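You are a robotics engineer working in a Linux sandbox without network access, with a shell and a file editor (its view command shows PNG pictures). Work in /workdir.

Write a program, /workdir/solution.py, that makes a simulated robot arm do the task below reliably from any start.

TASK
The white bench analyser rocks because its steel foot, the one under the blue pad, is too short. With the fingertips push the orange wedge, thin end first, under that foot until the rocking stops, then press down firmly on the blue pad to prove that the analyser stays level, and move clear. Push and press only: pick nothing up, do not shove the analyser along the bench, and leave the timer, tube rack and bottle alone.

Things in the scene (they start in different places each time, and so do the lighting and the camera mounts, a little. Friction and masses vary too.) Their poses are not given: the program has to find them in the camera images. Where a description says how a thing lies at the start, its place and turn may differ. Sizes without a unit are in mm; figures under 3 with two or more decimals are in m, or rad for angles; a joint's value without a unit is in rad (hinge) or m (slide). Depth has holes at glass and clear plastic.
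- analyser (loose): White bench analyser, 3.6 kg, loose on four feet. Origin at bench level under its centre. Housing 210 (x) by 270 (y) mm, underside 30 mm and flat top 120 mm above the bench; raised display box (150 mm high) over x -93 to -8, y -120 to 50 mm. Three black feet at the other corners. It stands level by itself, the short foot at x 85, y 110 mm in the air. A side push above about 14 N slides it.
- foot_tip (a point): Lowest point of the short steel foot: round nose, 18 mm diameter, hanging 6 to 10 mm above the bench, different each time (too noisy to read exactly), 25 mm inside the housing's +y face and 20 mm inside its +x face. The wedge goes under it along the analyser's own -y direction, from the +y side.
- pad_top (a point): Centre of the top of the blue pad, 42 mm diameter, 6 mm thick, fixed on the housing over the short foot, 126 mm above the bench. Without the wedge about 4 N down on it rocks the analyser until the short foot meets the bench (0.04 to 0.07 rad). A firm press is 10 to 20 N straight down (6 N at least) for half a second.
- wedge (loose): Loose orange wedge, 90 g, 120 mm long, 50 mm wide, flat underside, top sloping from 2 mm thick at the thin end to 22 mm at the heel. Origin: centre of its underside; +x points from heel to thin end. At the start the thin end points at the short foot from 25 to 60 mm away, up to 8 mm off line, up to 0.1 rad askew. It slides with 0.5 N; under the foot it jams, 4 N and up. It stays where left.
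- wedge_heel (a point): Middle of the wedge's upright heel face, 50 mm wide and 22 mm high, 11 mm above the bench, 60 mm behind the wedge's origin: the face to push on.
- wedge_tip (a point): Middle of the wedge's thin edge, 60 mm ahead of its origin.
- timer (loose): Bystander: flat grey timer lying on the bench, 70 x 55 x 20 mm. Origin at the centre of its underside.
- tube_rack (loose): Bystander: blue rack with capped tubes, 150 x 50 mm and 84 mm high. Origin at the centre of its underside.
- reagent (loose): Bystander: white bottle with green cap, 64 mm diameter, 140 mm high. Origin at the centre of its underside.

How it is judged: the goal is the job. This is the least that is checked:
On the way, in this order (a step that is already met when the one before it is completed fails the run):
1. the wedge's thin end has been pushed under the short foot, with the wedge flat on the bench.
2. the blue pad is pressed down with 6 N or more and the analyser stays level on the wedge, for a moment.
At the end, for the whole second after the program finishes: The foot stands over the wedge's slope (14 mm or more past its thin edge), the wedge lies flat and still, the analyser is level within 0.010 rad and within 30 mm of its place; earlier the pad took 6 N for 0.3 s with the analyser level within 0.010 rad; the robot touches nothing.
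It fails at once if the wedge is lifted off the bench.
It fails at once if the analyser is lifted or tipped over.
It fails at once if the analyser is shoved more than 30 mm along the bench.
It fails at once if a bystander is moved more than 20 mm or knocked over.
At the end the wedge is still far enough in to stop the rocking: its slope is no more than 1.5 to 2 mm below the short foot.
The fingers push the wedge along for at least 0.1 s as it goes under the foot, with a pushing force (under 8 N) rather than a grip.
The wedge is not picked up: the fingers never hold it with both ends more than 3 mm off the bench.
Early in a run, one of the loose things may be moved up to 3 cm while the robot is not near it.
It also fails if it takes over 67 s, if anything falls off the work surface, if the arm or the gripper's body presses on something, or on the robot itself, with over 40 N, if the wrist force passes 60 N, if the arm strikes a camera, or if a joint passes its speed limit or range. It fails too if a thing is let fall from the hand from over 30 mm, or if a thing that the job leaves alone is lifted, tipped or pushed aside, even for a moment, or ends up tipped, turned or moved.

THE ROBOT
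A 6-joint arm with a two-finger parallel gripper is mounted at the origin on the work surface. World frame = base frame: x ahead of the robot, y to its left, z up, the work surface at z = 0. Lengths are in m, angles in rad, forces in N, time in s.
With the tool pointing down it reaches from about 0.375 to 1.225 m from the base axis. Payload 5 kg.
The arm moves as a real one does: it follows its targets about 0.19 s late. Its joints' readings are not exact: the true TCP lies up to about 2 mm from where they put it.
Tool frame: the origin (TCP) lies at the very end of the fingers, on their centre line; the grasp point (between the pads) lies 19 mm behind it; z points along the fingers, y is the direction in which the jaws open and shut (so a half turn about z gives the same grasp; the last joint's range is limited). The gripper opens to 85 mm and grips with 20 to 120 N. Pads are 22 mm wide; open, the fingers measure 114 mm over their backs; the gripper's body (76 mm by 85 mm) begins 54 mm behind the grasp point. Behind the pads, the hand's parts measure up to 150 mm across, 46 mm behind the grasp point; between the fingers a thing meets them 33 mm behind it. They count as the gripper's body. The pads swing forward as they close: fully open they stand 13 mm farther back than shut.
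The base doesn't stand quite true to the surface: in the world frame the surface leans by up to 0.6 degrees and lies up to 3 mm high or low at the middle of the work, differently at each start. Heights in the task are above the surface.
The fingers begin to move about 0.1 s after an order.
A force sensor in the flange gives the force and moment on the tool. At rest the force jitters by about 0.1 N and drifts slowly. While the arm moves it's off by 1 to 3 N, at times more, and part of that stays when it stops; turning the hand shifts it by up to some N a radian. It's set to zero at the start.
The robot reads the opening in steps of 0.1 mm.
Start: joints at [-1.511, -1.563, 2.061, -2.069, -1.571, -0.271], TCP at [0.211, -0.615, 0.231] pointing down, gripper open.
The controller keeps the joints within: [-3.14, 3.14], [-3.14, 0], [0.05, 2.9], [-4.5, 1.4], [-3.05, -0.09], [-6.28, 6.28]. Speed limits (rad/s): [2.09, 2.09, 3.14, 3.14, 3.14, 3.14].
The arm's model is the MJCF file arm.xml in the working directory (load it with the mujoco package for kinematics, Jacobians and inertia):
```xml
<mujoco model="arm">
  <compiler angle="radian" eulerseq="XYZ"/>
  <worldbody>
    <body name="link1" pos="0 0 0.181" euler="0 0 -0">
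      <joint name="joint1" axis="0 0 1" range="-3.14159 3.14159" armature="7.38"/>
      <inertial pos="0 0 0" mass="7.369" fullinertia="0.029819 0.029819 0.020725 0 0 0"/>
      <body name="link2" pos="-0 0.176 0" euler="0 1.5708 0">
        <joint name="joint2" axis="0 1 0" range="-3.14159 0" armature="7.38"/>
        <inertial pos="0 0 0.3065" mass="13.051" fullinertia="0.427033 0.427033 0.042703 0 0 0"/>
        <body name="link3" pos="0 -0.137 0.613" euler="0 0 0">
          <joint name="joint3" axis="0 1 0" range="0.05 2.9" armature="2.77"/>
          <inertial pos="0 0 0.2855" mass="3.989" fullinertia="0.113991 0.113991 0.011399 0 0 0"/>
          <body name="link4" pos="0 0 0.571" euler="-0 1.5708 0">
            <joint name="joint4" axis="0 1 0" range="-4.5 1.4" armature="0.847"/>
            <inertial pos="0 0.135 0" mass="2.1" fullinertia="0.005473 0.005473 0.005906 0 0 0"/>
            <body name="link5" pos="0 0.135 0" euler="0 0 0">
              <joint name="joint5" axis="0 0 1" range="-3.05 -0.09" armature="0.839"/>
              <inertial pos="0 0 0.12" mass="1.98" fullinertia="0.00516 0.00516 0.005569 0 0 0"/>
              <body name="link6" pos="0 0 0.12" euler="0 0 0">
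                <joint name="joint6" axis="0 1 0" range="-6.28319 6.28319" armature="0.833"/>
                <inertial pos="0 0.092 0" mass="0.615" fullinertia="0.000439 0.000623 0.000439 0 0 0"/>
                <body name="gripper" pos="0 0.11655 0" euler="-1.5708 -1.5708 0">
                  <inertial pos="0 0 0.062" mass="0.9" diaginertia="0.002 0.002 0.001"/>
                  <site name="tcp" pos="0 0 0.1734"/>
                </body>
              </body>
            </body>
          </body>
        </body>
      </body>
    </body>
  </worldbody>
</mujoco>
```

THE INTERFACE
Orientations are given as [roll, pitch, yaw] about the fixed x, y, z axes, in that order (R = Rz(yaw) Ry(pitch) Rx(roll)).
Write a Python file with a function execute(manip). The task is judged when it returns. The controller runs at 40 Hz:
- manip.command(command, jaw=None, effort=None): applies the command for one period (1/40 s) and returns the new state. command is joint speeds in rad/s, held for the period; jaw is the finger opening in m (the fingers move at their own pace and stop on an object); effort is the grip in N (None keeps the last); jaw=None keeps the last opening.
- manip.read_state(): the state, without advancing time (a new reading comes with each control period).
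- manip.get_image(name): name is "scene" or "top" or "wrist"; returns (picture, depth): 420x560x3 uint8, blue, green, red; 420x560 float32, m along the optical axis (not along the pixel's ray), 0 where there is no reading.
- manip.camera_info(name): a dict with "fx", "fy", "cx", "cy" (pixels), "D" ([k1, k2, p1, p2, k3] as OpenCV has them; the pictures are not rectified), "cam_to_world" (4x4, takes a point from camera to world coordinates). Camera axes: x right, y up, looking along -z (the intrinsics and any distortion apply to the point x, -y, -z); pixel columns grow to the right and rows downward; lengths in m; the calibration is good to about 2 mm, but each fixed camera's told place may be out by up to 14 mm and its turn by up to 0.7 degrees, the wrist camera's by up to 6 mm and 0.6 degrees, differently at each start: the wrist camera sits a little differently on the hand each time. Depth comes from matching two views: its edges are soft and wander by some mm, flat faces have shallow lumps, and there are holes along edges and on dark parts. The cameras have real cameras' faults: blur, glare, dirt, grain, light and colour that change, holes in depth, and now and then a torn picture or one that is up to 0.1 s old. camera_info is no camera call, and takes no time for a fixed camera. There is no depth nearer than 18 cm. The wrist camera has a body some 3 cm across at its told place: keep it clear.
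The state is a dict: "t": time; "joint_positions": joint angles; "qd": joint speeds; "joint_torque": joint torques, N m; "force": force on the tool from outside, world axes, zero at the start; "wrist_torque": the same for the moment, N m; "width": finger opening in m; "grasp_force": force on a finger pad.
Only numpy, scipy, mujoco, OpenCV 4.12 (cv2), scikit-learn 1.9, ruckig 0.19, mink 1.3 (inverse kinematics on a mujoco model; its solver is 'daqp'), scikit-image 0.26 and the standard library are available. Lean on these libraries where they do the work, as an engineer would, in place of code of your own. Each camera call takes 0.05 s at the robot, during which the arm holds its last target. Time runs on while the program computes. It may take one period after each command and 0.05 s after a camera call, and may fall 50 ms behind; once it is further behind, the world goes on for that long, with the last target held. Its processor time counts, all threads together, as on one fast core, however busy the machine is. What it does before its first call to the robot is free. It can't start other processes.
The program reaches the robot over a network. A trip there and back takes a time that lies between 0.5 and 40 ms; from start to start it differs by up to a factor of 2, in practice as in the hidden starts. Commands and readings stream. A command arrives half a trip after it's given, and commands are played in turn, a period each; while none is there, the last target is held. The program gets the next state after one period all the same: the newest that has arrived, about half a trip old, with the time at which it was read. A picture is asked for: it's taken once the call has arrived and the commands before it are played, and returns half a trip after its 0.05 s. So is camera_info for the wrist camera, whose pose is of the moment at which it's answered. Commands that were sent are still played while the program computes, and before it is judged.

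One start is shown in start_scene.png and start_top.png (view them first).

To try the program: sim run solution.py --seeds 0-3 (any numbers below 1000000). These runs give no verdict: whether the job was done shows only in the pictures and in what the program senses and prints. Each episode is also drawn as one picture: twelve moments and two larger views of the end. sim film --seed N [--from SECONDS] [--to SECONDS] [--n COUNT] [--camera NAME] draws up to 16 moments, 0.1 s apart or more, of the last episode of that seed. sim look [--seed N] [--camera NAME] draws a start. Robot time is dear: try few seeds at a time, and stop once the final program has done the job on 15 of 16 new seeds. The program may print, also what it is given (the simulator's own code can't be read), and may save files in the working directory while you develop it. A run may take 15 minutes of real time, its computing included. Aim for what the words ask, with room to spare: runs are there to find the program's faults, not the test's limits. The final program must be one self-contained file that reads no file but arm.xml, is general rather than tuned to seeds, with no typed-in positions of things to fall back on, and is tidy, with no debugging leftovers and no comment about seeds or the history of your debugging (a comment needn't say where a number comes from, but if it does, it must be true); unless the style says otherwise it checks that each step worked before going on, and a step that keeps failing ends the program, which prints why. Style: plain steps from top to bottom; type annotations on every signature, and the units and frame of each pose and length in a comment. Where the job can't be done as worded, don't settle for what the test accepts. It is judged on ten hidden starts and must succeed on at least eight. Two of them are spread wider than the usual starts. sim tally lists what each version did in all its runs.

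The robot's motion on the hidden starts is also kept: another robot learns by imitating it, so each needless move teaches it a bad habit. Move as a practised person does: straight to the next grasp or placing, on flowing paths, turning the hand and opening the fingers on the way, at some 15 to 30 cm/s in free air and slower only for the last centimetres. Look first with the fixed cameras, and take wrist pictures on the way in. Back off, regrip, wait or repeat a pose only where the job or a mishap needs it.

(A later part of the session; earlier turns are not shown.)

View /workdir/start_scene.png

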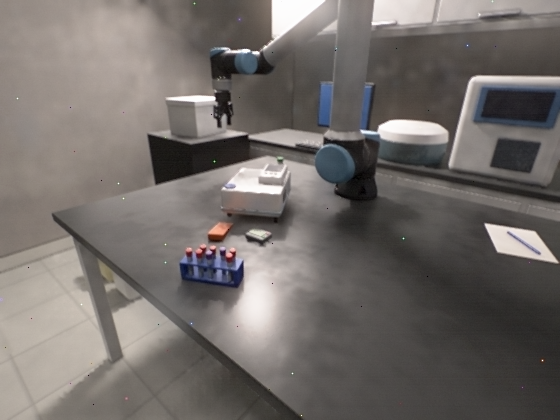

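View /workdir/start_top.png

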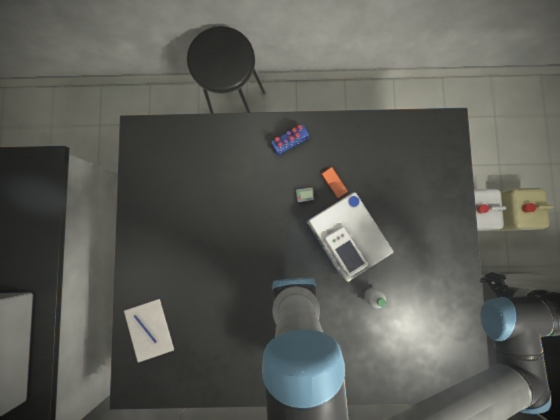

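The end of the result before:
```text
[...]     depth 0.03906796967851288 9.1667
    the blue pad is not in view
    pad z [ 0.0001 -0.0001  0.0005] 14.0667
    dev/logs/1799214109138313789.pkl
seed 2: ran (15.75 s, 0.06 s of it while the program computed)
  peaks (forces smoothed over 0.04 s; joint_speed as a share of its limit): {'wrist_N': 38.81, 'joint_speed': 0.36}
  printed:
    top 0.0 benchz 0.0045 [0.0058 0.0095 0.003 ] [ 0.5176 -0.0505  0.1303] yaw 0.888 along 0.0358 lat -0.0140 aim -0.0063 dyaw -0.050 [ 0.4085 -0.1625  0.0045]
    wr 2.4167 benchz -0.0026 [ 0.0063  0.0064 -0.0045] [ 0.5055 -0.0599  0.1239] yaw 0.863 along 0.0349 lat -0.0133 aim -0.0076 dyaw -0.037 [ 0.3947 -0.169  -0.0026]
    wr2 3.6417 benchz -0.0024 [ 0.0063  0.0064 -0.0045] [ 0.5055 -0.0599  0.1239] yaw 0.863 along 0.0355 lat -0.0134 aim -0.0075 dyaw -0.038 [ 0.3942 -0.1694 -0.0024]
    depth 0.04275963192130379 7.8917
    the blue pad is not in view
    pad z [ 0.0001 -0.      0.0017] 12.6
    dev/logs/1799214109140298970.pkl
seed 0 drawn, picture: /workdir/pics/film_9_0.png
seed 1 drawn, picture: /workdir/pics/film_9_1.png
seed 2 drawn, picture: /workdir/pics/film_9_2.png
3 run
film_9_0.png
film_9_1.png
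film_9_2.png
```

```bash
cd /workdir; cat > dev/pl.py <<'E'
import sys,pickle,glob,cv2,numpy as np,mujoco
n=int(sys.argv[1]); fs=sorted(glob.glob('dev/logs/*.pkl'))[-n:]
m=mujoco.MjModel.from_xml_path('arm.xml');dd=mujoco.MjData(m)
def fk(q):
    dd.qpos[:]=q;mujoco.mj_kinematics(m,dd);return dd.site_xpos[0].copy(),dd.site_xmat[0].reshape(3,3).copy()
rows=[]
import matplotlib; matplotlib.use('Agg'); import matplotlib.pyplot as plt
fig,ax=plt.subplots(3,len(fs),figsize=(7*len(fs),11),squeeze=False)
for k,f in enumerate(fs):
    d=pickle.load(open(f,'rb'))
    ims=[p[1][0] for p in d['pics'] if p[0]=='wrist'][:4]
    rows.append(np.hstack(ims+[np.zeros((420,560,3),np.uint8)]*(4-len(ims))))
    L=d['log'];t=np.array([s['t'] for c,s in L]);F=np.array([s['force'] for c,s in L])
    P=np.array([fk(s['joint_positions'])[0] for c,s in L]); fw=np.array([fk(s['joint_positions'])[1][:,0] for c,s in L]);fw[:,2]=0;fw/=np.linalg.norm(fw,axis=1)[:,None]
    Q=d['pics'][0][2]['joint_positions']+np.cumsum([c for c,s in L],0)/40; T=np.array([fk(q)[0] for q in Q])
    ax[0,k].plot(t,-(F*fw).sum(1),t,F[:,2]);ax[0,k].grid()
    ax[1,k].plot(t,np.linalg.norm(np.gradient(P,t+1e-6*np.arange(len(t)),axis=0),axis=1).clip(0,.5),t,P[:,2]);ax[1,k].grid()
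    ax[2,k].plot(t,((T-P)*fw).sum(1)*1e3,t,(T-P)[:,2]*1e3);ax[2,k].set_ylim(-5,5);ax[2,k].grid()
plt.tight_layout();plt.savefig('dev/p.png',dpi=85)
cv2.imwrite('dev/w.png',np.vstack(rows))
E
python3 dev/pl.py 3
```

View /workdir/pics/film_9_1.png

```text
Traceback (most recent call last):
  File "/workdir/dev/pl.py", line 7, in <module>
    import matplotlib; matplotlib.use('Agg'); import matplotlib.pyplot as plt
    ^^^^^^^^^^^^^^^^^
ModuleNotFoundError: No module named 'matplotlib'
```

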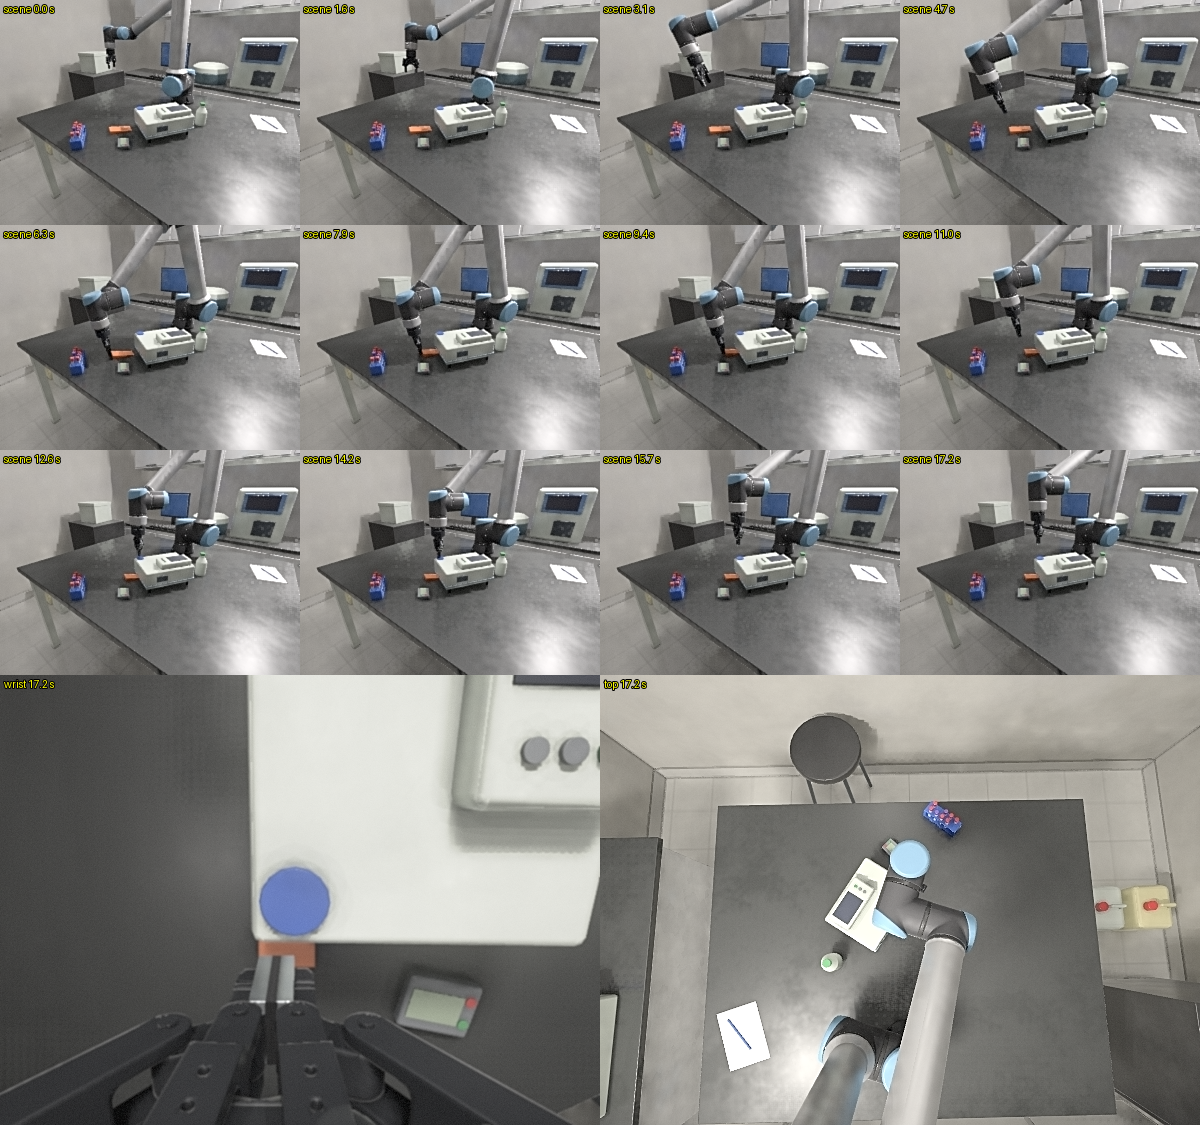

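```bash
cd /workdir; cat > dev/pl.py <<'E'
import sys,pickle,glob,cv2,numpy as np,mujoco
m=mujoco.MjModel.from_xml_path('arm.xml');dd=mujoco.MjData(m)
def fk(q):
    dd.qpos[:]=q;mujoco.mj_kinematics(m,dd);return dd.site_xpos[0].copy(),dd.site_xmat[0].reshape(3,3).copy()
def load(f):
    d=pickle.load(open(f,'rb'))
    L=d['log'];t=np.array([s['t'] for c,s in L]);F=np.array([s['force'] for c,s in L])
    P=np.array([fk(s['joint_positions'])[0] for c,s in L]); fw=np.array([fk(s['joint_positions'])[1][:,0] for c,s in L]);fw[:,2]=0;fw/=np.linalg.norm(fw,axis=1)[:,None]
    Q=d['pics'][0][2]['joint_positions']+np.cumsum([c for c,s in L],0)/40; T=np.array([fk(q)[0] for q in Q])
    return d,t,F,P,fw,T
def plot(t,ys,lo,hi,step,W=800,H=260):
    im=np.full((H,W,3),255,np.uint8);X=lambda t_:(t_/max(t[-1],1)*(W-1));Y=lambda y:(H-1)*(hi-y)/(hi-lo)
    for g in np.arange(np.ceil(lo/step)*step,hi,step):
        cv2.line(im,(0,int(Y(g))),(W,int(Y(g))),(220,)*3);cv2.putText(im,'%g'%round(g,3),(0,int(Y(g))),0,.35,(0,0,0))
    for g in range(int(t[-1])+1): cv2.line(im,(int(X(g)),0),(int(X(g)),H),(220,)*3);cv2.putText(im,str(g),(int(X(g)),H-3),0,.35,(0,0,0))
    for y,c in zip(ys,[(0,0,255),(255,0,0),(0,150,0)]): cv2.polylines(im,[np.c_[X(t),Y(np.clip(y,lo,hi))].astype(np.int32)],False,c,1,cv2.LINE_AA)
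    im[-1]=0;return im
if __name__=='__main__':
  n=int(sys.argv[1]); fs=sorted(glob.glob('dev/logs/*.pkl'))[-n:]
  rows=[];pl=[]
  for k,f in enumerate(fs):
    d,t,F,P,fw,T=load(f)
    ims=[p[1][0] for p in d['pics'] if p[0]=='wrist'][:4]
    rows.append(np.hstack(ims+[np.zeros((420,560,3),np.uint8)]*(4-len(ims))))
    sp=np.r_[0,0,np.linalg.norm(P[2:]-P[:-2],axis=1)/np.maximum(t[2:]-t[:-2],.01)]
    pl.append(np.hstack([plot(t,[-(F*fw).sum(1),F[:,2]],-4,22,2),plot(t,[sp,P[:,2]],0,.4,.05)]))
  cv2.imwrite('dev/w.png',cv2.resize(np.vstack(rows),None,fx=.75,fy=.75,interpolation=cv2.INTER_AREA));cv2.imwrite('dev/p.png',np.vstack(pl))
E
python3 dev/pl.py 3; cat > dev/t3.py <<'E'
import sys;sys.path.insert(0,'dev')
from pl import *
for f,rs in zip(sorted(glob.glob('dev/logs/*.pkl'))[-2:],[[(8.7,9.8),(13.7,14.8)],[(7.4,8.5),(12.2,13.2)]]):
    d,t,F,P,fw,T=load(f)
    for a,b in rs:
        I=np.where((t>a)&(t<b))[0];i0=I[0];print()
        for i in I: print('%.3f  Ff %.2f Fz %.2f | fwd T %.2f P %.2f | z T %.2f P %.2f'%(t[i],-F[i]@fw[i],F[i,2],(T[i]-P[i0])@fw[i]*1e3,(P[i]-P[i0])@fw[i]*1e3,T[i,2]*1e3,P[i,2]*1e3))
E
python3 dev/t3.py
```

View /workdir/dev/p.png

View /workdir/dev/w.png

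```text

8.717  Ff -6.47 Fz 0.77 | fwd T 2.28 P 0.00 | z T 11.74 P 11.80
8.742  Ff -6.09 Fz 0.83 | fwd T 2.58 P 0.29 | z T 11.74 P 11.84
8.767  Ff -5.95 Fz 1.10 | fwd T 2.88 P 0.63 | z T 11.74 P 11.79
8.792  Ff -6.33 Fz 0.97 | fwd T 3.18 P 0.89 | z T 11.74 P 11.81
8.817  Ff -6.23 Fz 1.28 | fwd T 3.48 P 1.22 | z T 11.74 P 11.79
8.842  Ff -6.05 Fz 1.39 | fwd T 3.78 P 1.50 | z T 11.74 P 11.82
8.867  Ff -6.35 Fz 1.47 | fwd T 4.08 P 1.79 | z T 11.74 P 11.81
8.892  Ff -5.71 Fz 1.09 | fwd T 4.38 P 2.07 | z T 11.74 P 11.82
8.917  Ff -6.24 Fz 0.89 | fwd T 4.68 P 2.36 | z T 11.74 P 11.85
8.942  Ff -5.58 Fz 0.73 | fwd T 4.98 P 2.60 | z T 11.74 P 11.87
8.967  Ff -5.06 Fz 0.58 | fwd T 5.28 P 2.92 | z T 11.74 P 11.83
8.992  Ff -4.86 Fz 0.18 | fwd T 5.58 P 3.16 | z T 11.74 P 11.84
9.017  Ff -4.25 Fz -0.13 | fwd T 5.88 P 3.44 | z T 11.74 P 11.88
9.042  Ff -3.85 Fz -0.38 | fwd T 6.18 P 3.70 | z T 11.74 P 11.89
9.067  Ff -3.66 Fz -0.36 | fwd T 6.48 P 4.01 | z T 11.74 P 11.88
9.092  Ff -3.05 Fz -0.71 | fwd T 6.78 P 4.25 | z T 11.74 P 11.90
9.117  Ff -2.69 Fz -0.53 | fwd T 7.08 P 4.52 | z T 11.74 P 11.92
9.142  Ff -2.25 Fz -0.61 | fwd T 7.38 P 4.79 | z T 11.74 P 11.91
9.167  Ff -1.80 Fz -1.05 | fwd T 7.68 P 5.05 | z T 11.74 P 11.93
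9.192  Ff -1.21 Fz -0.90 | fwd T 7.68 P 5.28 | z T 11.74 P 11.99
9.217  Ff -0.81 Fz -1.09 | fwd T 7.68 P 5.54 | z T 11.74 P 11.97
9.242  Ff -0.69 Fz -1.57 | fwd T 7.68 P 5.74 | z T 11.74 P 12.01
9.267  Ff -0.26 Fz -1.93 | fwd T 7.68 P 5.93 | z T 11.74 P 12.04
9.292  Ff -0.52 Fz -1.99 | fwd T 7.68 P 6.14 | z T 11.74 P 12.04
9.317  Ff -0.06 Fz -2.20 | fwd T 7.68 P 6.28 | z T 11.74 P 12.04
9.342  Ff 0.29 Fz -2.18 | fwd T 7.68 P 6.40 | z T 11.74 P 12.06
9.367  Ff 1.13 Fz -2.08 | fwd T 7.68 P 6.50 | z T 11.74 P 12.07
9.392  Ff 0.04 Fz -2.51 | fwd T 7.68 P 6.56 | z T 11.74 P 12.07
9.417  Ff 0.49 Fz -2.42 | fwd T 7.68 P 6.66 | z T 11.74 P 12.05
9.442  Ff 0.63 Fz -2.43 | fwd T 7.68 P 6.63 | z T 11.74 P 12.10
9.467  Ff 1.14 Fz -2.46 | fwd T 7.68 P 6.68 | z T 11.74 P 12.08
9.492  Ff 1.00 Fz -2.57 | fwd T 7.68 P 6.72 | z T 11.74 P 12.06
9.517  Ff 1.19 Fz -2.38 | fwd T 7.68 P 6.68 | z T 11.74 P 12.11
9.542  Ff 1.38 Fz -2.63 | fwd T 7.68 P 6.69 | z T 11.74 P 12.16
9.567  Ff 1.58 Fz -2.41 | fwd T 7.68 P 6.79 | z T 11.74 P 12.09
9.592  Ff 1.44 Fz -2.44 | fwd T 7.68 P 6.72 | z T 11.74 P 12.10
9.617  Ff 1.36 Fz -2.38 | fwd T 7.68 P 6.73 | z T 11.74 P 12.10
9.642  Ff 1.63 Fz -2.52 | fwd T 7.68 P 6.70 | z T 11.74 P 12.13
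9.667  Ff 1.45 Fz -2.59 | fwd T 7.68 P 6.77 | z T 11.74 P 12.11
9.692  Ff 1.57 Fz -2.47 | fwd T 7.68 P 6.75 | z T 11.74 P 12.12
9.717  Ff 1.73 Fz -2.43 | fwd T 7.68 P 6.75 | z T 11.74 P 12.11
9.742  Ff 1.59 Fz -1.93 | fwd T 7.68 P 6.73 | z T 11.74 P 12.13
9.767  Ff 1.71 Fz -2.28 | fwd T 7.68 P 6.77 | z T 11.74 P 12.12

13.717  Ff -7.80 Fz 0.14 | fwd T 0.02 P 0.00 | z T 127.17 P 128.27
13.742  Ff -7.15 Fz 0.57 | fwd T 0.02 P 0.00 | z T 127.02 P 128.14
13.767  Ff -7.32 Fz 0.12 | fwd T 0.02 P 0.01 | z T 126.87 P 127.96
13.792  Ff -7.30 Fz -0.10 | fwd T 0.02 P -0.03 | z T 126.72 P 127.86
13.817  Ff -7.12 Fz -0.13 | fwd T 0.02 P -0.01 | z T 126.57 P 127.69
13.842  Ff -7.42 Fz -0.30 | fwd T 0.02 P 0.02 | z T 126.42 P 127.48
13.867  Ff -7.40 Fz 0.00 | fwd T 0.02 P -0.02 | z T 126.27 P 127.40
13.892  Ff -7.40 Fz -0.15 | fwd T 0.02 P 0.00 | z T 126.12 P 127.23
13.917  Ff -7.82 Fz 0.21 | fwd T 0.02 P 0.02 | z T 125.97 P 127.06
13.942  Ff -7.61 Fz -0.15 | fwd T 0.02 P 0.00 | z T 125.82 P 126.93
13.967  Ff -7.89 Fz -0.07 | fwd T 0.02 P 0.01 | z T 125.67 P 126.75
13.992  Ff -7.17 Fz 0.28 | fwd T 0.02 P -0.03 | z T 125.52 P 126.65
14.017  Ff -7.57 Fz 1.03 | fwd T 0.02 P 0.02 | z T 125.37 P 126.46
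14.042  Ff -9.64 Fz 6.12 | fwd T 0.02 P -0.05 | z T 125.22 P 126.38
14.067  Ff -11.90 Fz 9.67 | fwd T 0.02 P -0.11 | z T 125.07 P 126.30
14.092  Ff -13.83 Fz 12.96 | fwd T 0.02 P -0.10 | z T 125.07 P 126.19
14.117  Ff -15.27 Fz 15.67 | fwd T 0.02 P -0.15 | z T 125.07 P 126.18
14.142  Ff -17.20 Fz 18.51 | fwd T 0.02 P -0.23 | z T 125.07 P 126.16
14.167  Ff -17.99 Fz 20.77 | fwd T 0.02 P -0.23 | z T 125.07 P 126.09
14.192  Ff -19.14 Fz 22.55 | fwd T 0.02 P -0.24 | z T 125.07 P 126.02
14.217  Ff -19.75 Fz 23.11 | fwd T 0.02 P -0.27 | z T 125.07 P 126.01
14.242  Ff -20.62 Fz 24.39 | fwd T 0.02 P -0.28 | z T 125.07 P 125.97
14.267  Ff -20.72 Fz 24.87 | fwd T 0.02 P -0.26 | z T 125.07 P 125.95
14.292  Ff -21.23 Fz 25.60 | fwd T 0.02 P -0.28 | z T 125.07 P 125.96
14.317  Ff -21.47 Fz 25.65 | fwd T 0.02 P -0.32 | z T 125.07 P 125.94
14.342  Ff -21.77 Fz 26.16 | fwd T 0.02 P -0.38 | z T 125.07 P 125.95
14.367  Ff -21.77 Fz 26.08 | fwd T 0.02 P -0.30 | z T 125.07 P 125.94
14.392  Ff -21.68 Fz 26.28 | fwd T 0.02 P -0.31 | z T 125.07 P 125.89
14.417  Ff -22.01 Fz 26.24 | fwd T 0.02 P -0.33 | z T 125.07 P 125.91
14.442  Ff -22.10 Fz 26.24 | fwd T 0.02 P -0.33 | z T 125.07 P 125.92
14.467  Ff -22.14 Fz 26.50 | fwd T 0.02 P -0.34 | z T 125.07 P 125.94
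14.492  Ff -21.87 Fz 27.11 | fwd T 0.02 P -0.33 | z T 125.07 P 125.93
14.517  Ff -22.16 Fz 26.76 | fwd T 0.02 P -0.32 | z T 125.07 P 125.88
14.542  Ff -22.03 Fz 26.97 | fwd T 0.02 P -0.32 | z T 125.07 P 125.89
14.567  Ff -22.25 Fz 26.90 | fwd T 0.02 P -0.34 | z T 125.07 P 125.92
14.592  Ff -21.98 Fz 26.78 | fwd T 0.02 P -0.35 | z T 125.07 P 125.92
14.617  Ff -22.20 Fz 26.65 | fwd T 0.02 P -0.39 | z T 125.07 P 125.94
14.642  Ff -22.25 Fz 26.90 | fwd T 0.02 P -0.32 | z T 125.07 P 125.89
14.667  Ff -21.92 Fz 26.79 | fwd T 0.02 P -0.32 | z T 125.07 P 125.87
14.692  Ff -21.93 Fz 26.53 | fwd T 0.02 P -0.32 | z T 125.07 P 125.90
14.717  Ff -22.06 Fz 26.80 | fwd T 0.02 P -0.35 | z T 125.07 P 125.92
14.742  Ff -22.15 Fz 27.03 | fwd T 0.02 P -0.35 | z T 125.07 P 125.92
14.767  Ff -21.95 Fz 26.84 | fwd T 0.02 P -0.31 | z T 125.07 P 125.87
14.792  Ff -21.88 Fz 26.79 | fwd T 0.02 P -0.32 | z T 125.07 P 125.91

7.417  Ff 0.18 Fz 0.48 | fwd T 2.19 P 0.00 | z T 9.39 P 9.42
7.442  Ff 0.52 Fz 0.84 | fwd T 2.49 P 0.32 | z T 9.39 P 9.41
7.467  Ff 0.36 Fz 0.71 | fwd T 2.79 P 0.63 | z T 9.39 P 9.40
7.492  Ff 0.31 Fz 0.81 | fwd T 3.09 P 0.92 | z T 9.39 P 9.39
7.517  Ff 0.25 Fz 0.39 | fwd T 3.39 P 1.19 | z T 9.39 P 9.41
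7.542  Ff 0.55 Fz 0.48 | fwd T 3.69 P 1.53 | z T 9.39 P 9.38
7.567  Ff 0.55 Fz 0.99 | fwd T 3.99 P 1.83 | z T 9.39 P 9.41
7.592  Ff 0.44 Fz 1.17 | fwd T 4.29 P 2.12 | z T 9.39 P 9.41
7.617  Ff 0.65 Fz 0.89 | fwd T 4.59 P 2.42 | z T 9.39 P 9.40
7.642  Ff 0.36 Fz 0.76 | fwd T 4.89 P 2.71 | z T 9.39 P 9.42
7.667  Ff 0.44 Fz 0.73 | fwd T 5.19 P 3.02 | z T 9.39 P 9.42
7.692  Ff 1.17 Fz 0.83 | fwd T 5.49 P 3.31 | z T 9.39 P 9.40
7.717  Ff 1.05 Fz 0.38 | fwd T 5.79 P 3.61 | z T 9.39 P 9.42
7.742  Ff 1.61 Fz 0.83 | fwd T 6.09 P 3.91 | z T 9.39 P 9.42
7.767  Ff 2.00 Fz 0.94 | fwd T 6.39 P 4.19 | z T 9.39 P 9.42
7.792  Ff 2.22 Fz 1.12 | fwd T 6.69 P 4.45 | z T 9.39 P 9.45
7.817  Ff 2.80 Fz 1.45 | fwd T 6.99 P 4.75 | z T 9.39 P 9.43
7.842  Ff 4.07 Fz 0.97 | fwd T 7.29 P 5.02 | z T 9.39 P 9.42
7.867  Ff 4.10 Fz 1.57 | fwd T 7.59 P 5.32 | z T 9.39 P 9.44
7.892  Ff 4.81 Fz 1.48 | fwd T 7.89 P 5.60 | z T 9.39 P 9.41
7.917  Ff 5.32 Fz 1.83 | fwd T 7.89 P 5.85 | z T 9.39 P 9.42
7.942  Ff 5.69 Fz 1.82 | fwd T 7.89 P 6.13 | z T 9.39 P 9.42
7.967  Ff 6.09 Fz 2.25 | fwd T 7.89 P 6.40 | z T 9.39 P 9.45
7.992  Ff 6.61 Fz 2.19 | fwd T 7.89 P 6.61 | z T 9.39 P 9.41
8.017  Ff 7.03 Fz 2.45 | fwd T 7.89 P 6.80 | z T 9.39 P 9.43
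8.042  Ff 6.83 Fz 2.37 | fwd T 7.89 P 6.94 | z T 9.39 P 9.41
8.067  Ff 7.12 Fz 2.63 | fwd T 7.89 P 7.07 | z T 9.39 P 9.44
8.092  Ff 7.50 Fz 2.90 | fwd T 7.89 P 7.16 | z T 9.39 P 9.44
8.117  Ff 7.55 Fz 2.68 | fwd T 7.89 P 7.24 | z T 9.39 P 9.42
8.142  Ff 7.90 Fz 2.76 | fwd T 7.89 P 7.32 | z T 9.39 P 9.45
8.167  Ff 8.38 Fz 2.54 | fwd T 7.89 P 7.36 | z T 9.39 P 9.46
8.192  Ff 7.04 Fz 2.16 | fwd T 7.89 P 7.41 | z T 9.39 P 9.45
8.217  Ff 7.61 Fz 2.41 | fwd T 7.89 P 7.45 | z T 9.39 P 9.44
8.242  Ff 7.74 Fz 2.34 | fwd T 7.89 P 7.47 | z T 9.39 P 9.47
8.267  Ff 7.79 Fz 2.45 | fwd T 7.89 P 7.50 | z T 9.39 P 9.45
8.292  Ff 7.78 Fz 2.41 | fwd T 7.89 P 7.50 | z T 9.39 P 9.45
8.317  Ff 8.05 Fz 2.51 | fwd T 7.89 P 7.51 | z T 9.39 P 9.45
8.342  Ff 8.27 Fz 2.52 | fwd T 7.89 P 7.54 | z T 9.39 P 9.47
8.367  Ff 8.15 Fz 2.62 | fwd T 7.89 P 7.54 | z T 9.39 P 9.46
8.392  Ff 8.19 Fz 2.50 | fwd T 7.89 P 7.54 | z T 9.39 P 9.47
8.417  Ff 8.33 Fz 2.57 | fwd T 7.89 P 7.54 | z T 9.39 P 9.44
8.442  Ff 8.42 Fz 2.58 | fwd T 7.89 P 7.52 | z T 9.39 P 9.42
8.467  Ff 8.17 Fz 2.68 | fwd T 7.89 P 7.55 | z T 9.39 P 9.43
8.492  Ff 8.26 Fz 2.52 | fwd T 7.89 P 7.53 | z T 9.39 P 9.42

12.225  Ff -0.65 Fz 0.14 | fwd T -0.05 P 0.00 | z T 126.67 P 127.76
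12.250  Ff -0.82 Fz 0.30 | fwd T -0.05 P -0.04 | z T 126.52 P 127.61
12.275  Ff -0.35 Fz 0.46 | fwd T -0.05 P 0.01 | z T 126.37 P 127.46
12.300  Ff -0.73 Fz 0.53 | fwd T -0.05 P -0.03 | z T 126.22 P 127.30
12.325  Ff -0.54 Fz 0.31 | fwd T -0.05 P 0.02 | z T 126.07 P 127.14
12.350  Ff -0.74 Fz 0.42 | fwd T -0.05 P -0.01 | z T 125.92 P 127.04
12.375  Ff -0.82 Fz 0.35 | fwd T -0.05 P -0.04 | z T 125.77 P 126.88
12.400  Ff -0.67 Fz 0.62 | fwd T -0.05 P -0.03 | z T 125.62 P 126.71
12.425  Ff -0.89 Fz 0.26 | fwd T -0.05 P -0.02 | z T 125.47 P 126.57
12.450  Ff -0.60 Fz 0.33 | fwd T -0.05 P -0.01 | z T 125.32 P 126.42
12.475  Ff -0.32 Fz 0.40 | fwd T -0.05 P -0.03 | z T 125.17 P 126.27
12.500  Ff -0.22 Fz 0.07 | fwd T -0.05 P -0.03 | z T 125.02 P 126.13
12.525  Ff -0.44 Fz 0.37 | fwd T -0.05 P -0.02 | z T 124.87 P 125.96
12.550  Ff -0.26 Fz 0.15 | fwd T -0.05 P -0.00 | z T 124.72 P 125.83
12.575  Ff -0.28 Fz 2.95 | fwd T -0.05 P -0.01 | z T 124.57 P 125.65
12.600  Ff 2.03 Fz 8.02 | fwd T -0.05 P 0.00 | z T 124.42 P 125.55
12.625  Ff 3.24 Fz 13.24 | fwd T -0.05 P -0.01 | z T 124.42 P 125.48
12.650  Ff 4.52 Fz 17.39 | fwd T -0.05 P -0.01 | z T 124.42 P 125.42
12.675  Ff 5.43 Fz 20.98 | fwd T -0.05 P -0.03 | z T 124.42 P 125.41
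12.700  Ff 6.52 Fz 24.10 | fwd T -0.05 P -0.03 | z T 124.42 P 125.36
12.725  Ff 6.84 Fz 26.03 | fwd T -0.05 P -0.02 | z T 124.42 P 125.30
12.750  Ff 7.31 Fz 27.55 | fwd T -0.05 P -0.03 | z T 124.42 P 125.27
12.775  Ff 7.62 Fz 28.81 | fwd T -0.05 P -0.06 | z T 124.42 P 125.28
12.800  Ff 7.87 Fz 29.80 | fwd T -0.05 P -0.04 | z T 124.42 P 125.24
12.825  Ff 8.54 Fz 30.95 | fwd T -0.05 P -0.04 | z T 124.42 P 125.23
12.850  Ff 8.75 Fz 31.43 | fwd T -0.05 P -0.03 | z T 124.42 P 125.24
12.875  Ff 8.90 Fz 31.64 | fwd T -0.05 P -0.02 | z T 124.42 P 125.26
12.900  Ff 8.87 Fz 32.02 | fwd T -0.05 P -0.02 | z T 124.42 P 125.21
12.925  Ff 9.05 Fz 32.35 | fwd T -0.05 P -0.04 | z T 124.42 P 125.18
12.950  Ff 9.19 Fz 32.51 | fwd T -0.05 P -0.01 | z T 124.42 P 125.24
12.975  Ff 9.36 Fz 32.80 | fwd T -0.05 P -0.02 | z T 124.42 P 125.24
13.000  Ff 9.17 Fz 32.65 | fwd T -0.05 P -0.01 | z T 124.42 P 125.23
13.025  Ff 9.23 Fz 33.15 | fwd T -0.05 P -0.02 | z T 124.42 P 125.18
13.050  Ff 9.02 Fz 32.84 | fwd T -0.05 P -0.02 | z T 124.42 P 125.18
13.075  Ff 9.40 Fz 33.31 | fwd T -0.05 P -0.03 | z T 124.42 P 125.15
13.100  Ff 9.27 Fz 33.24 | fwd T -0.05 P -0.02 | z T 124.42 P 125.21
13.125  Ff 9.08 Fz 33.05 | fwd T -0.05 P -0.03 | z T 124.42 P 125.19
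13.150  Ff 9.14 Fz 33.02 | fwd T -0.05 P -0.03 | z T 124.42 P 125.19
13.175  Ff 9.38 Fz 33.14 | fwd T -0.05 P -0.03 | z T 124.42 P 125.21
```

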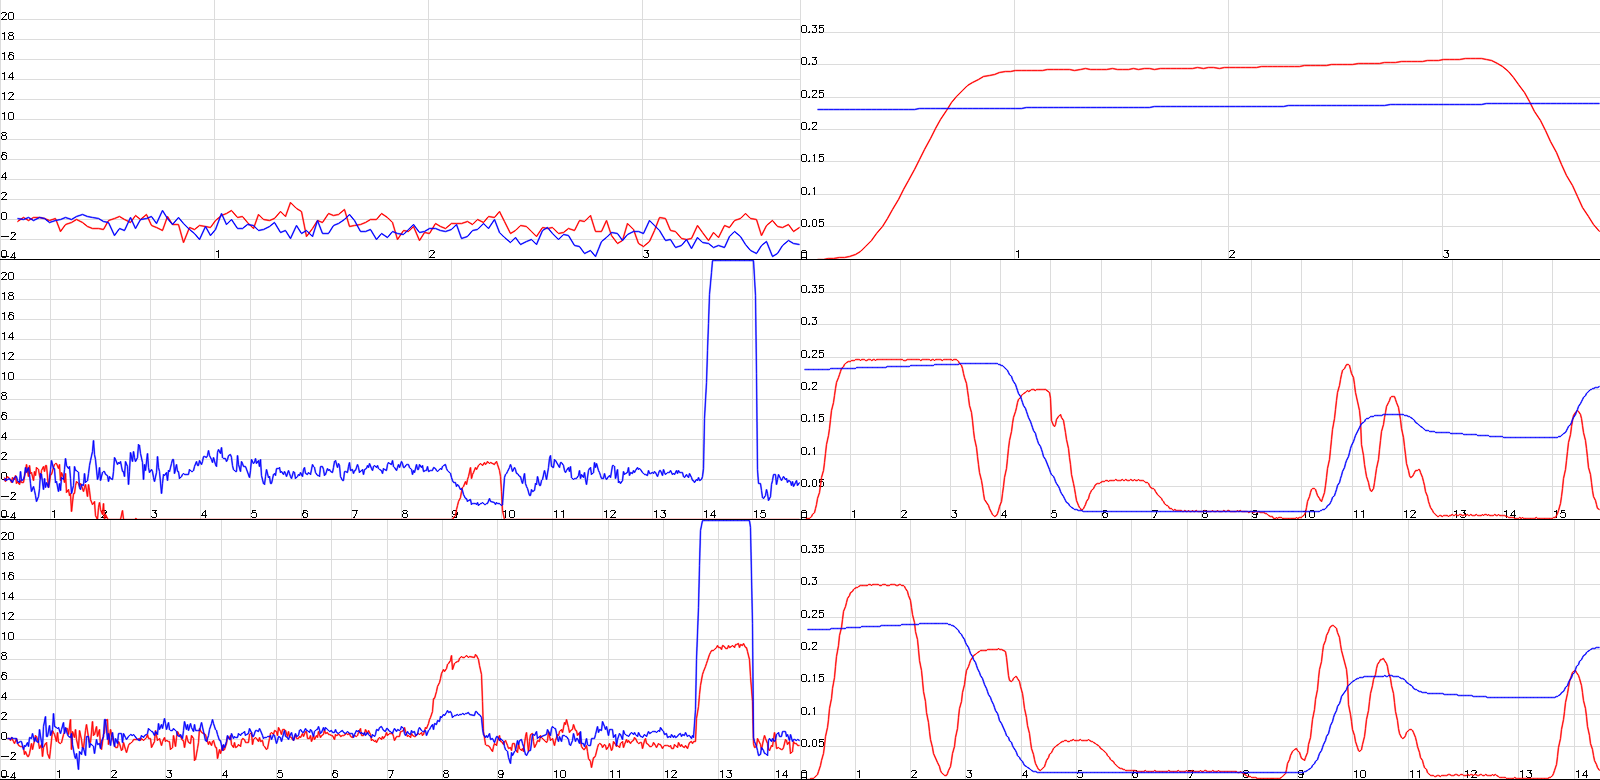

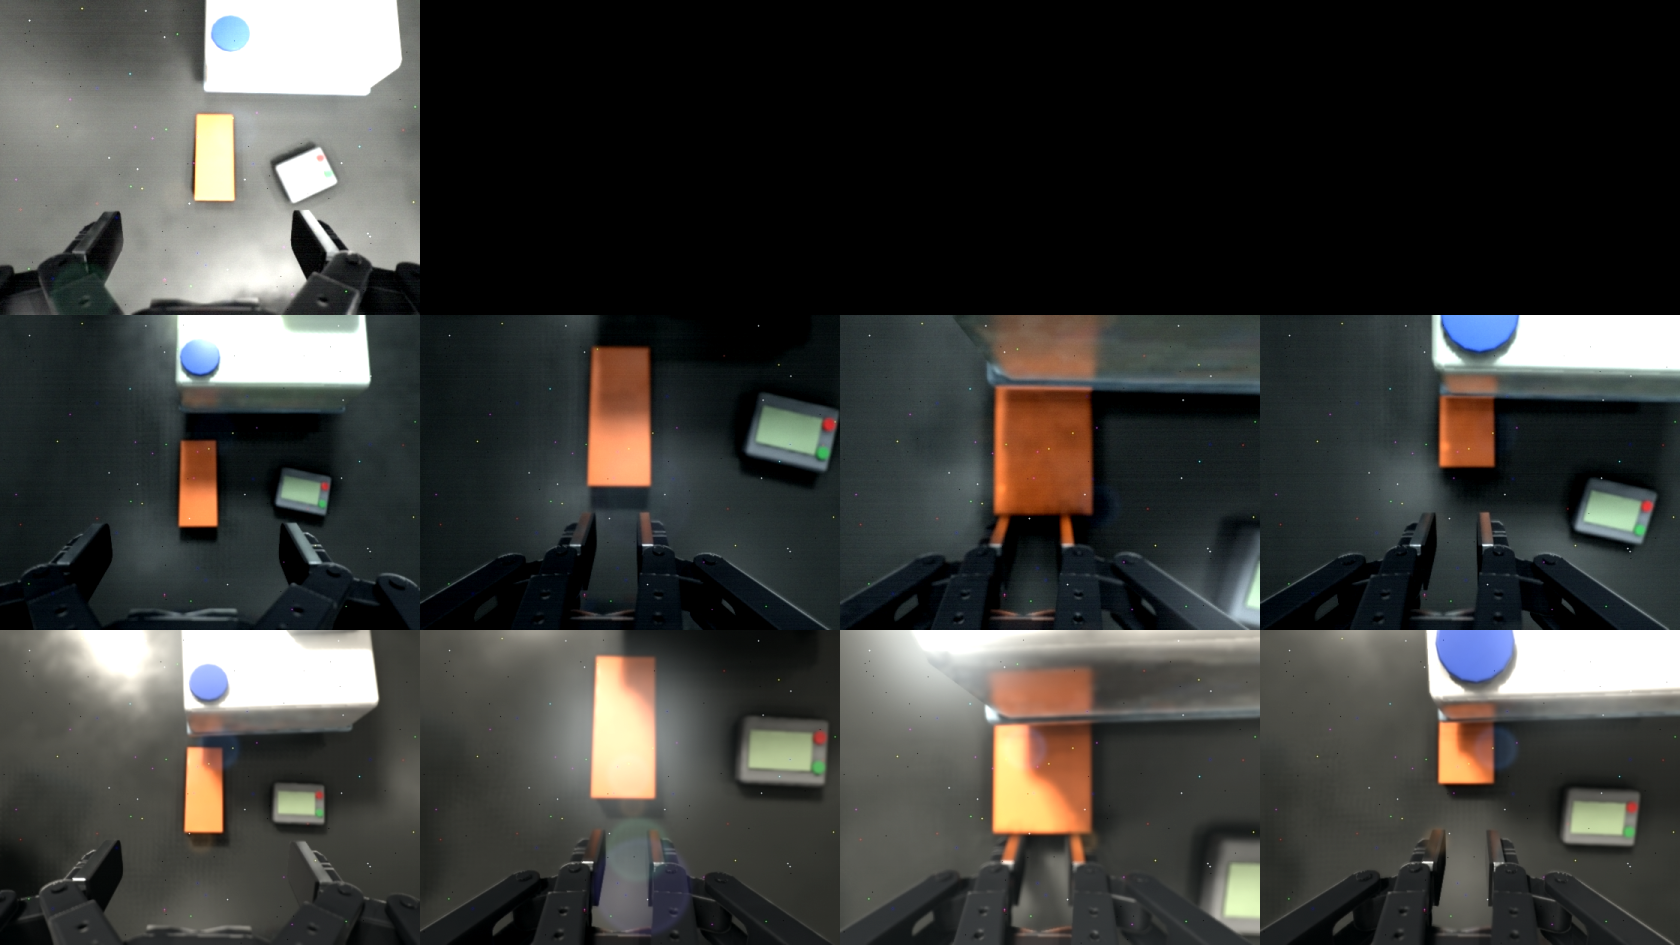

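```bash
cd /workdir; sed -i 's/(100, 130)/(90, 132)/; s/(2, 26)/(2, 32)/' dev/head.py; cat > dev/exp2.py <<'E'

def execute(manip):
    info=manip.camera_info('top'); top=Camera(info); first=None; out=[]
    for k in range(13):
        im,de=manip.get_image('top'); t=manip.read_state()['t']
        v=View(top,info['cam_to_world'],im,de)
        z=(v.eye[2]+v.rays[...,2]*de)*(de>0); z=cv2.medianBlur(z.astype(np.float32),5)
        try:
            pl=find_bench(v); pad=find_pad(v,pl); yaw=find_push_yaw(v,pad); w=find_wedge(v,pl,Place(pad-PAD_HEIGHT*UP,yaw))
            cur=np.r_[pad[:2],yaw,w.point[:2],w.yaw]
            if first is None: first=cur;z0=z; r=pad-w.point; print(cur,'along %.3f lat %.3f'%(r@ahead(yaw)-.12,r@left(yaw)))
            ch=cv2.erode((np.abs(z-z0)[115:290,130:470]>.012).astype(np.uint8),np.ones((3,3))).sum()
            if np.any(np.abs(cur-first)>[.004,.004,.04,.004,.004,.04]) or ch>15: print('%.1f'%t,cur-first,ch); first=cur; z0=z
        except StepFailed as e: print(t,e)
        for i in range(16): manip.command(np.zeros(6))
E
cat dev/head.py dev/exp2.py dev/log.py > dev/run.py; sim run dev/run.py --seeds 10-21 | grep -v -e peaks -e drawn -e printed
```

```text
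seed 10: ran (7.19 s)
    [ 0.5938 -0.029  -1.2646  0.5422  0.1395 -1.2831] along 0.056 lat -0.002
    0.5 [-0.0001 -0.0004  0.0046  0.0001 -0.0003 -0.0008] 41
    1.0 [-0.      0.      0.0016 -0.     -0.      0.    ] 32
    1.4 [ 0.0001 -0.      0.0112  0.      0.     -0.    ] 34
    1.9 [-0.0002  0.     -0.0143  0.      0.     -0.    ] 26
    2.3 [ 0.0002 -0.0003  0.0016  0.0001 -0.0003 -0.001 ] 29
    2.8 [ 0.0003  0.0006  0.0146  0.0002  0.0006 -0.0028] 30
    3.2 [ 0.     -0.      0.0025 -0.0003 -0.0003  0.0038] 19
    3.7 [-0.0001  0.     -0.0216 -0.0002  0.0003  0.0008] 33
    4.1 [-0.0001 -0.0004  0.0124  0.0002 -0.0003 -0.0008] 23
    5.0 [-0.      0.0004  0.0038 -0.     -0.      0.    ] 27
    5.5 [-0.0001 -0.0004 -0.0094  0.0002 -0.0003 -0.001 ] 19
    dev/logs/1799214184688189366.pkl
seed 11: ran (7.19 s)
    [ 0.5309 -0.0098 -1.2517  0.4916  0.137  -1.1706] along 0.032 lat -0.009
    0.5 [ 0.     -0.      0.0147  0.0002  0.0001 -0.0021] 64
    1.0 [ 0.     -0.0005 -0.0175  0.0002 -0.0009  0.0017] 59
    1.4 [ 0.0003  0.0008  0.0063 -0.0003  0.0005 -0.0029] 23
    1.9 [-0.0001  0.     -0.0062 -0.0003  0.0009  0.0062] 35
    2.3 [-0.0002 -0.0008  0.0118  0.0002 -0.0007 -0.0014] 75
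    2.8 [-0.0003  0.0005 -0.0054 -0.      0.     -0.0017] 93
    3.2 [ 0.0005  0.0003  0.0013 -0.0004 -0.0001  0.0084] 58
    3.7 [-0.0004 -0.0011 -0.0013  0.0006 -0.0005 -0.0117] 38
    4.1 [ 0.0002  0.0005 -0.0008 -0.0005  0.0002  0.0101] 18
    4.6 [ 0.0001  0.0006  0.      0.      0.0001 -0.0058] 22
    5.0 [-0.0005 -0.0009  0.0065  0.0003 -0.0003  0.0035] 54
    5.5 [ 0.0003  0.     -0.0005 -0.     -0.0001 -0.0062] 63
    dev/logs/1799214184585766163.pkl
seed 12: ran (7.19 s)
    [ 0.5009 -0.0145  0.8718  0.3921 -0.1485  0.9482] along 0.053 lat 0.003
    0.5 [-0.0002  0.     -0.0094  0.0003 -0.0001  0.002 ] 24
    1.0 [-0.      0.      0.0098 -0.0006  0.0009 -0.0118] 49
    1.4 [ 0.0003  0.     -0.0027  0.0003 -0.0005  0.0039] 52
    1.9 [-0.0002 -0.0001 -0.0069  0.0001 -0.0002  0.0055] 33
    2.3 [ 0.0005 -0.      0.0092 -0.0001 -0.0001 -0.0009] 21
    2.8 [-0.0005  0.     -0.011   0.      0.0001  0.0005] 46
    3.2 [ 0.0003 -0.0001  0.0054 -0.0003  0.0005 -0.0107] 53
    3.7 [-0.0001  0.      0.0072  0.0003 -0.0006  0.0125] 54
    4.1 [ 0.0001 -0.     -0.009   0.0001 -0.     -0.0017] 27
    4.6 [-0.0004  0.0001  0.0076  0.0002  0.0001  0.0017] 31
    5.0 [ 0.0003  0.0001 -0.0046 -0.      0.0003 -0.0059] 36
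    5.5 [-0.      0.      0.0107 -0.0002 -0.0002  0.0004] 30
    dev/logs/1799214184586313353.pkl
seed 13: ran (7.18 s)
    [ 0.4659  0.1363  1.5525  0.4526 -0.0344  1.5661] along 0.051 lat -0.010
    0.5 [ 0.0011  0.0001  0.0124 -0.0001  0.     -0.0029] 16
    1.0 [-0.      0.0005  0.0012  0.0003 -0.0001  0.0124] 24
    1.4 [ 0.     -0.0005  0.0079 -0.0004  0.     -0.0119] 18
    2.3 [-0.0002  0.0001 -0.0117  0.0002  0.0001  0.0035] 32
    2.8 [ 0.0001 -0.0002  0.0048 -0.     -0.0001 -0.0001] 40
    3.2 [ 0.0001 -0.0002 -0.0061  0.0002  0.      0.0033] 37
    3.7 [-0.0002  0.0009  0.0029 -0.0002 -0.     -0.0041] 18
    4.1 [-0.     -0.0005 -0.0018 -0.0001  0.     -0.0027] 24
    4.6 [ 0.      0.      0.0041  0.     -0.      0.0019] 26
    5.0 [ 0.0001 -0.0002 -0.0067  0.      0.0001 -0.0005] 21
    5.5 [-0.0003  0.0009  0.0095  0.     -0.0001  0.0007] 23
    dev/logs/1799214184653894372.pkl
seed 14: ran (7.19 s)
    [ 0.4307  0.0367  2.0897  0.5117 -0.1223  2.0856] along 0.058 lat -0.008
    0.5 [-0.     -0.0004  0.0045 -0.0002 -0.0001 -0.0088] 25
    2.3 [ 0.      0.     -0.0041  0.0001 -0.     -0.0002] 31
    3.2 [-0.      0.0004  0.0065 -0.0002  0.0003  0.0039] 17
    3.7 [ 0.     -0.0004 -0.0083 -0.0002 -0.0002 -0.0052] 19
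    4.1 [0.     0.0004 0.0111 0.0001 0.0002 0.0068] 28
    dev/logs/1799214193399513247.pkl
seed 15: ran (7.19 s)
    [ 0.6448  0.0205 -0.7523  0.5192  0.1439 -0.7851] along 0.056 lat -0.004
    1.0 [-0.0004  0.     -0.0135  0.0002  0.0002 -0.0029] 17
    1.9 [-0.0001 -0.      0.0053 -0.0001 -0.0002  0.0033] 30
    2.3 [ 0.0003 -0.0001  0.0042 -0.0001  0.      0.0003] 21
    5.0 [ 0.0001  0.0001 -0.016   0.0002  0.0005 -0.0089] 31
    5.5 [-0.0002 -0.      0.0091 -0.0003 -0.0003  0.0055] 18
    dev/logs/1799214193564646955.pkl
seed 16: ran (7.17 s)
    [ 0.5899  0.0269 -0.5012  0.4354  0.1189 -0.6219] along 0.060 lat -0.006
    0.5 [-0.0003  0.      0.0104 -0.0012 -0.0004  0.0163] 32
    1.0 [ 0.0002  0.0002 -0.002  -0.0003  0.0006  0.0018] 35
    1.4 [-0.0002  0.     -0.0074  0.0012 -0.0007 -0.0071] 23
    2.3 [-0.0002  0.0005 -0.001  -0.0005  0.001  -0.0067] 42
    2.8 [ 0.0002  0.0005 -0.001  -0.0004 -0.0009  0.0049] 45
    3.2 [ 0.     -0.0009  0.0076  0.0001  0.0003  0.0076] 64
    3.7 [ 0.0003  0.0003 -0.0035 -0.0004 -0.0005  0.0096] 25
    4.1 [-0.     -0.0002 -0.0018  0.0006  0.0004 -0.0096] 46
    4.6 [-0.0003  0.0002  0.0079  0.0004  0.     -0.0069] 71
    5.0 [ 0.     -0.0004 -0.0041  0.0003  0.0003 -0.003 ] 18
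    5.5 [ 0.0002  0.0001 -0.0013 -0.0003 -0.0001 -0.0006] 35
    dev/logs/1799214193896507643.pkl
seed 17: ran (7.19 s)
    [ 0.5363 -0.0792  1.4575  0.5185 -0.2432  1.5632] along 0.045 lat 0.001
    1.9 [-0.      0.     -0.0129 -0.      0.     -0.    ] 17
    2.3 [ 0.0001 -0.0001  0.0069  0.     -0.      0.0003] 20
    dev/logs/1799214194373481354.pkl
seed 18: ran (7.18 s)
    [ 0.5401  0.0729 -1.0161  0.4576  0.2263 -1.0202] along 0.054 lat -0.011
    dev/logs/1799214203559286864.pkl
seed 19: ran (7.17 s)
    [ 0.5753  0.145  -1.3423  0.5513  0.322  -1.3836] along 0.058 lat -0.017
    0.5 [ 0.0001 -0.0001 -0.0083  0.0005  0.0013 -0.0319] 106
    1.0 [-0.0001  0.0002 -0.0114 -0.     -0.0001  0.    ] 86
    1.4 [ 0.0002 -0.0001  0.0084 -0.0001 -0.     -0.0012] 41
    1.9 [-0.0004  0.      0.0019  0.      0.0001  0.001 ] 82
    2.3 [ 0.0002 -0.0002 -0.0001 -0.0005 -0.0014  0.037 ] 102
    2.8 [-0.0002  0.0002  0.0022  0.0001  0.0001 -0.0005] 90
    3.2 [ 0.0001 -0.     -0.0111  0.      0.      0.    ] 71
    3.7 [ 0.0004  0.0001  0.0026 -0.0001 -0.0001  0.0005] 105
    4.1 [-0.0007 -0.0002  0.0003  0.0001  0.0001 -0.0004] 97
    4.6 [-0.0001 -0.0001  0.0032 -0.0001 -0.0001  0.0004] 78
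    5.0 [ 0.0002  0.      0.0097  0.0001  0.0001 -0.0004] 86
    5.5 [ 0.0001  0.0001 -0.0146 -0.0001 -0.0001  0.0005] 101
    dev/logs/1799214204157887362.pkl
seed 20: ran (7.19 s)
    [ 0.5951 -0.056  -1.3798  0.5653  0.0928 -1.3567] along 0.032 lat 0.001
    0.5 [ 0.     -0.     -0.005  -0.0001  0.001  -0.0011] 35
    1.0 [-0.0005  0.0003  0.0084  0.0002 -0.0011  0.0013] 42
    1.4 [ 0.0013  0.0001  0.0035 -0.0001  0.0013 -0.0043] 46
    1.9 [-0.0003  0.0003 -0.0193  0.0002  0.0001 -0.0022] 46
    3.2 [ 0.0001 -0.0002  0.006  -0.0002 -0.0001  0.0022] 16
    3.7 [-0.0012 -0.0002  0.0051  0.0001 -0.0013  0.0003] 16
    4.1 [ 0.0006 -0.0002 -0.0067  0.0003 -0.     -0.0021] 17
    5.5 [-0.     -0.0001  0.0084 -0.0003 -0.0004  0.0084] 16
    dev/logs/1799214205010268332.pkl
seed 21: ran (7.17 s)
    [ 0.6692  0.039  -1.4136  0.6524  0.205  -1.3229] along 0.047 lat -0.009
    0.5 [-0.0003  0.      0.0034  0.0001  0.0001 -0.0005] 78
    1.0 [ 0.0001 -0.      0.0059  0.      0.     -0.    ] 55
    1.4 [ 0.0002 -0.     -0.0067 -0.     -0.      0.    ] 46
    1.9 [-0.0002  0.0002 -0.0021  0.      0.     -0.    ] 77
    2.3 [-0.001  -0.0004 -0.0093 -0.0003  0.0003  0.0026] 63
    2.8 [ 0.0005 -0.0001  0.0085  0.0003 -0.0003 -0.0026] 62
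    3.2 [ 0.0006  0.0003 -0.0055  0.      0.     -0.    ] 66
    3.7 [ 0.0001  0.0002  0.0132 -0.     -0.     -0.    ] 71
    4.1 [-0.0002 -0.0003  0.0032 -0.0003 -0.0003  0.008 ] 56
    4.6 [ 0.0002  0.0001 -0.0117  0.0003  0.0003 -0.008 ] 61
    5.0 [ 0.0001 -0.      0.001   0.      0.     -0.    ] 67
    5.5 [-0.0006  0.0002  0.0056 -0.     -0.      0.    ] 65
    dev/logs/1799214205214695108.pkl
12 run
```

```bash
cd /workdir; cat > dev/t4.py <<'E'
import pickle,glob,cv2,numpy as np
fs=sorted(glob.glob('dev/logs/*.pkl'))[-12:];L=[]
for f in fs:
    d=pickle.load(open(f,'rb'));a=d['pics'][0][1][0];b=d['pics'][-1][1][0]
    g=lambda x:cv2.equalizeHist(cv2.cvtColor(cv2.GaussianBlur(x,(3,3),0),cv2.COLOR_BGR2GRAY)[90:330,100:480])
    h=lambda x:cv2.cvtColor(x,cv2.COLOR_BGR2GRAY)[90:330,100:480]
    L.append(np.dstack([h(a),h(b),h(b)]))
cv2.imwrite('dev/t.png',np.vstack([np.hstack(L[i:i+4]) for i in (0,4,8)]))
E
python3 dev/t4.py
```

View /workdir/dev/t.png

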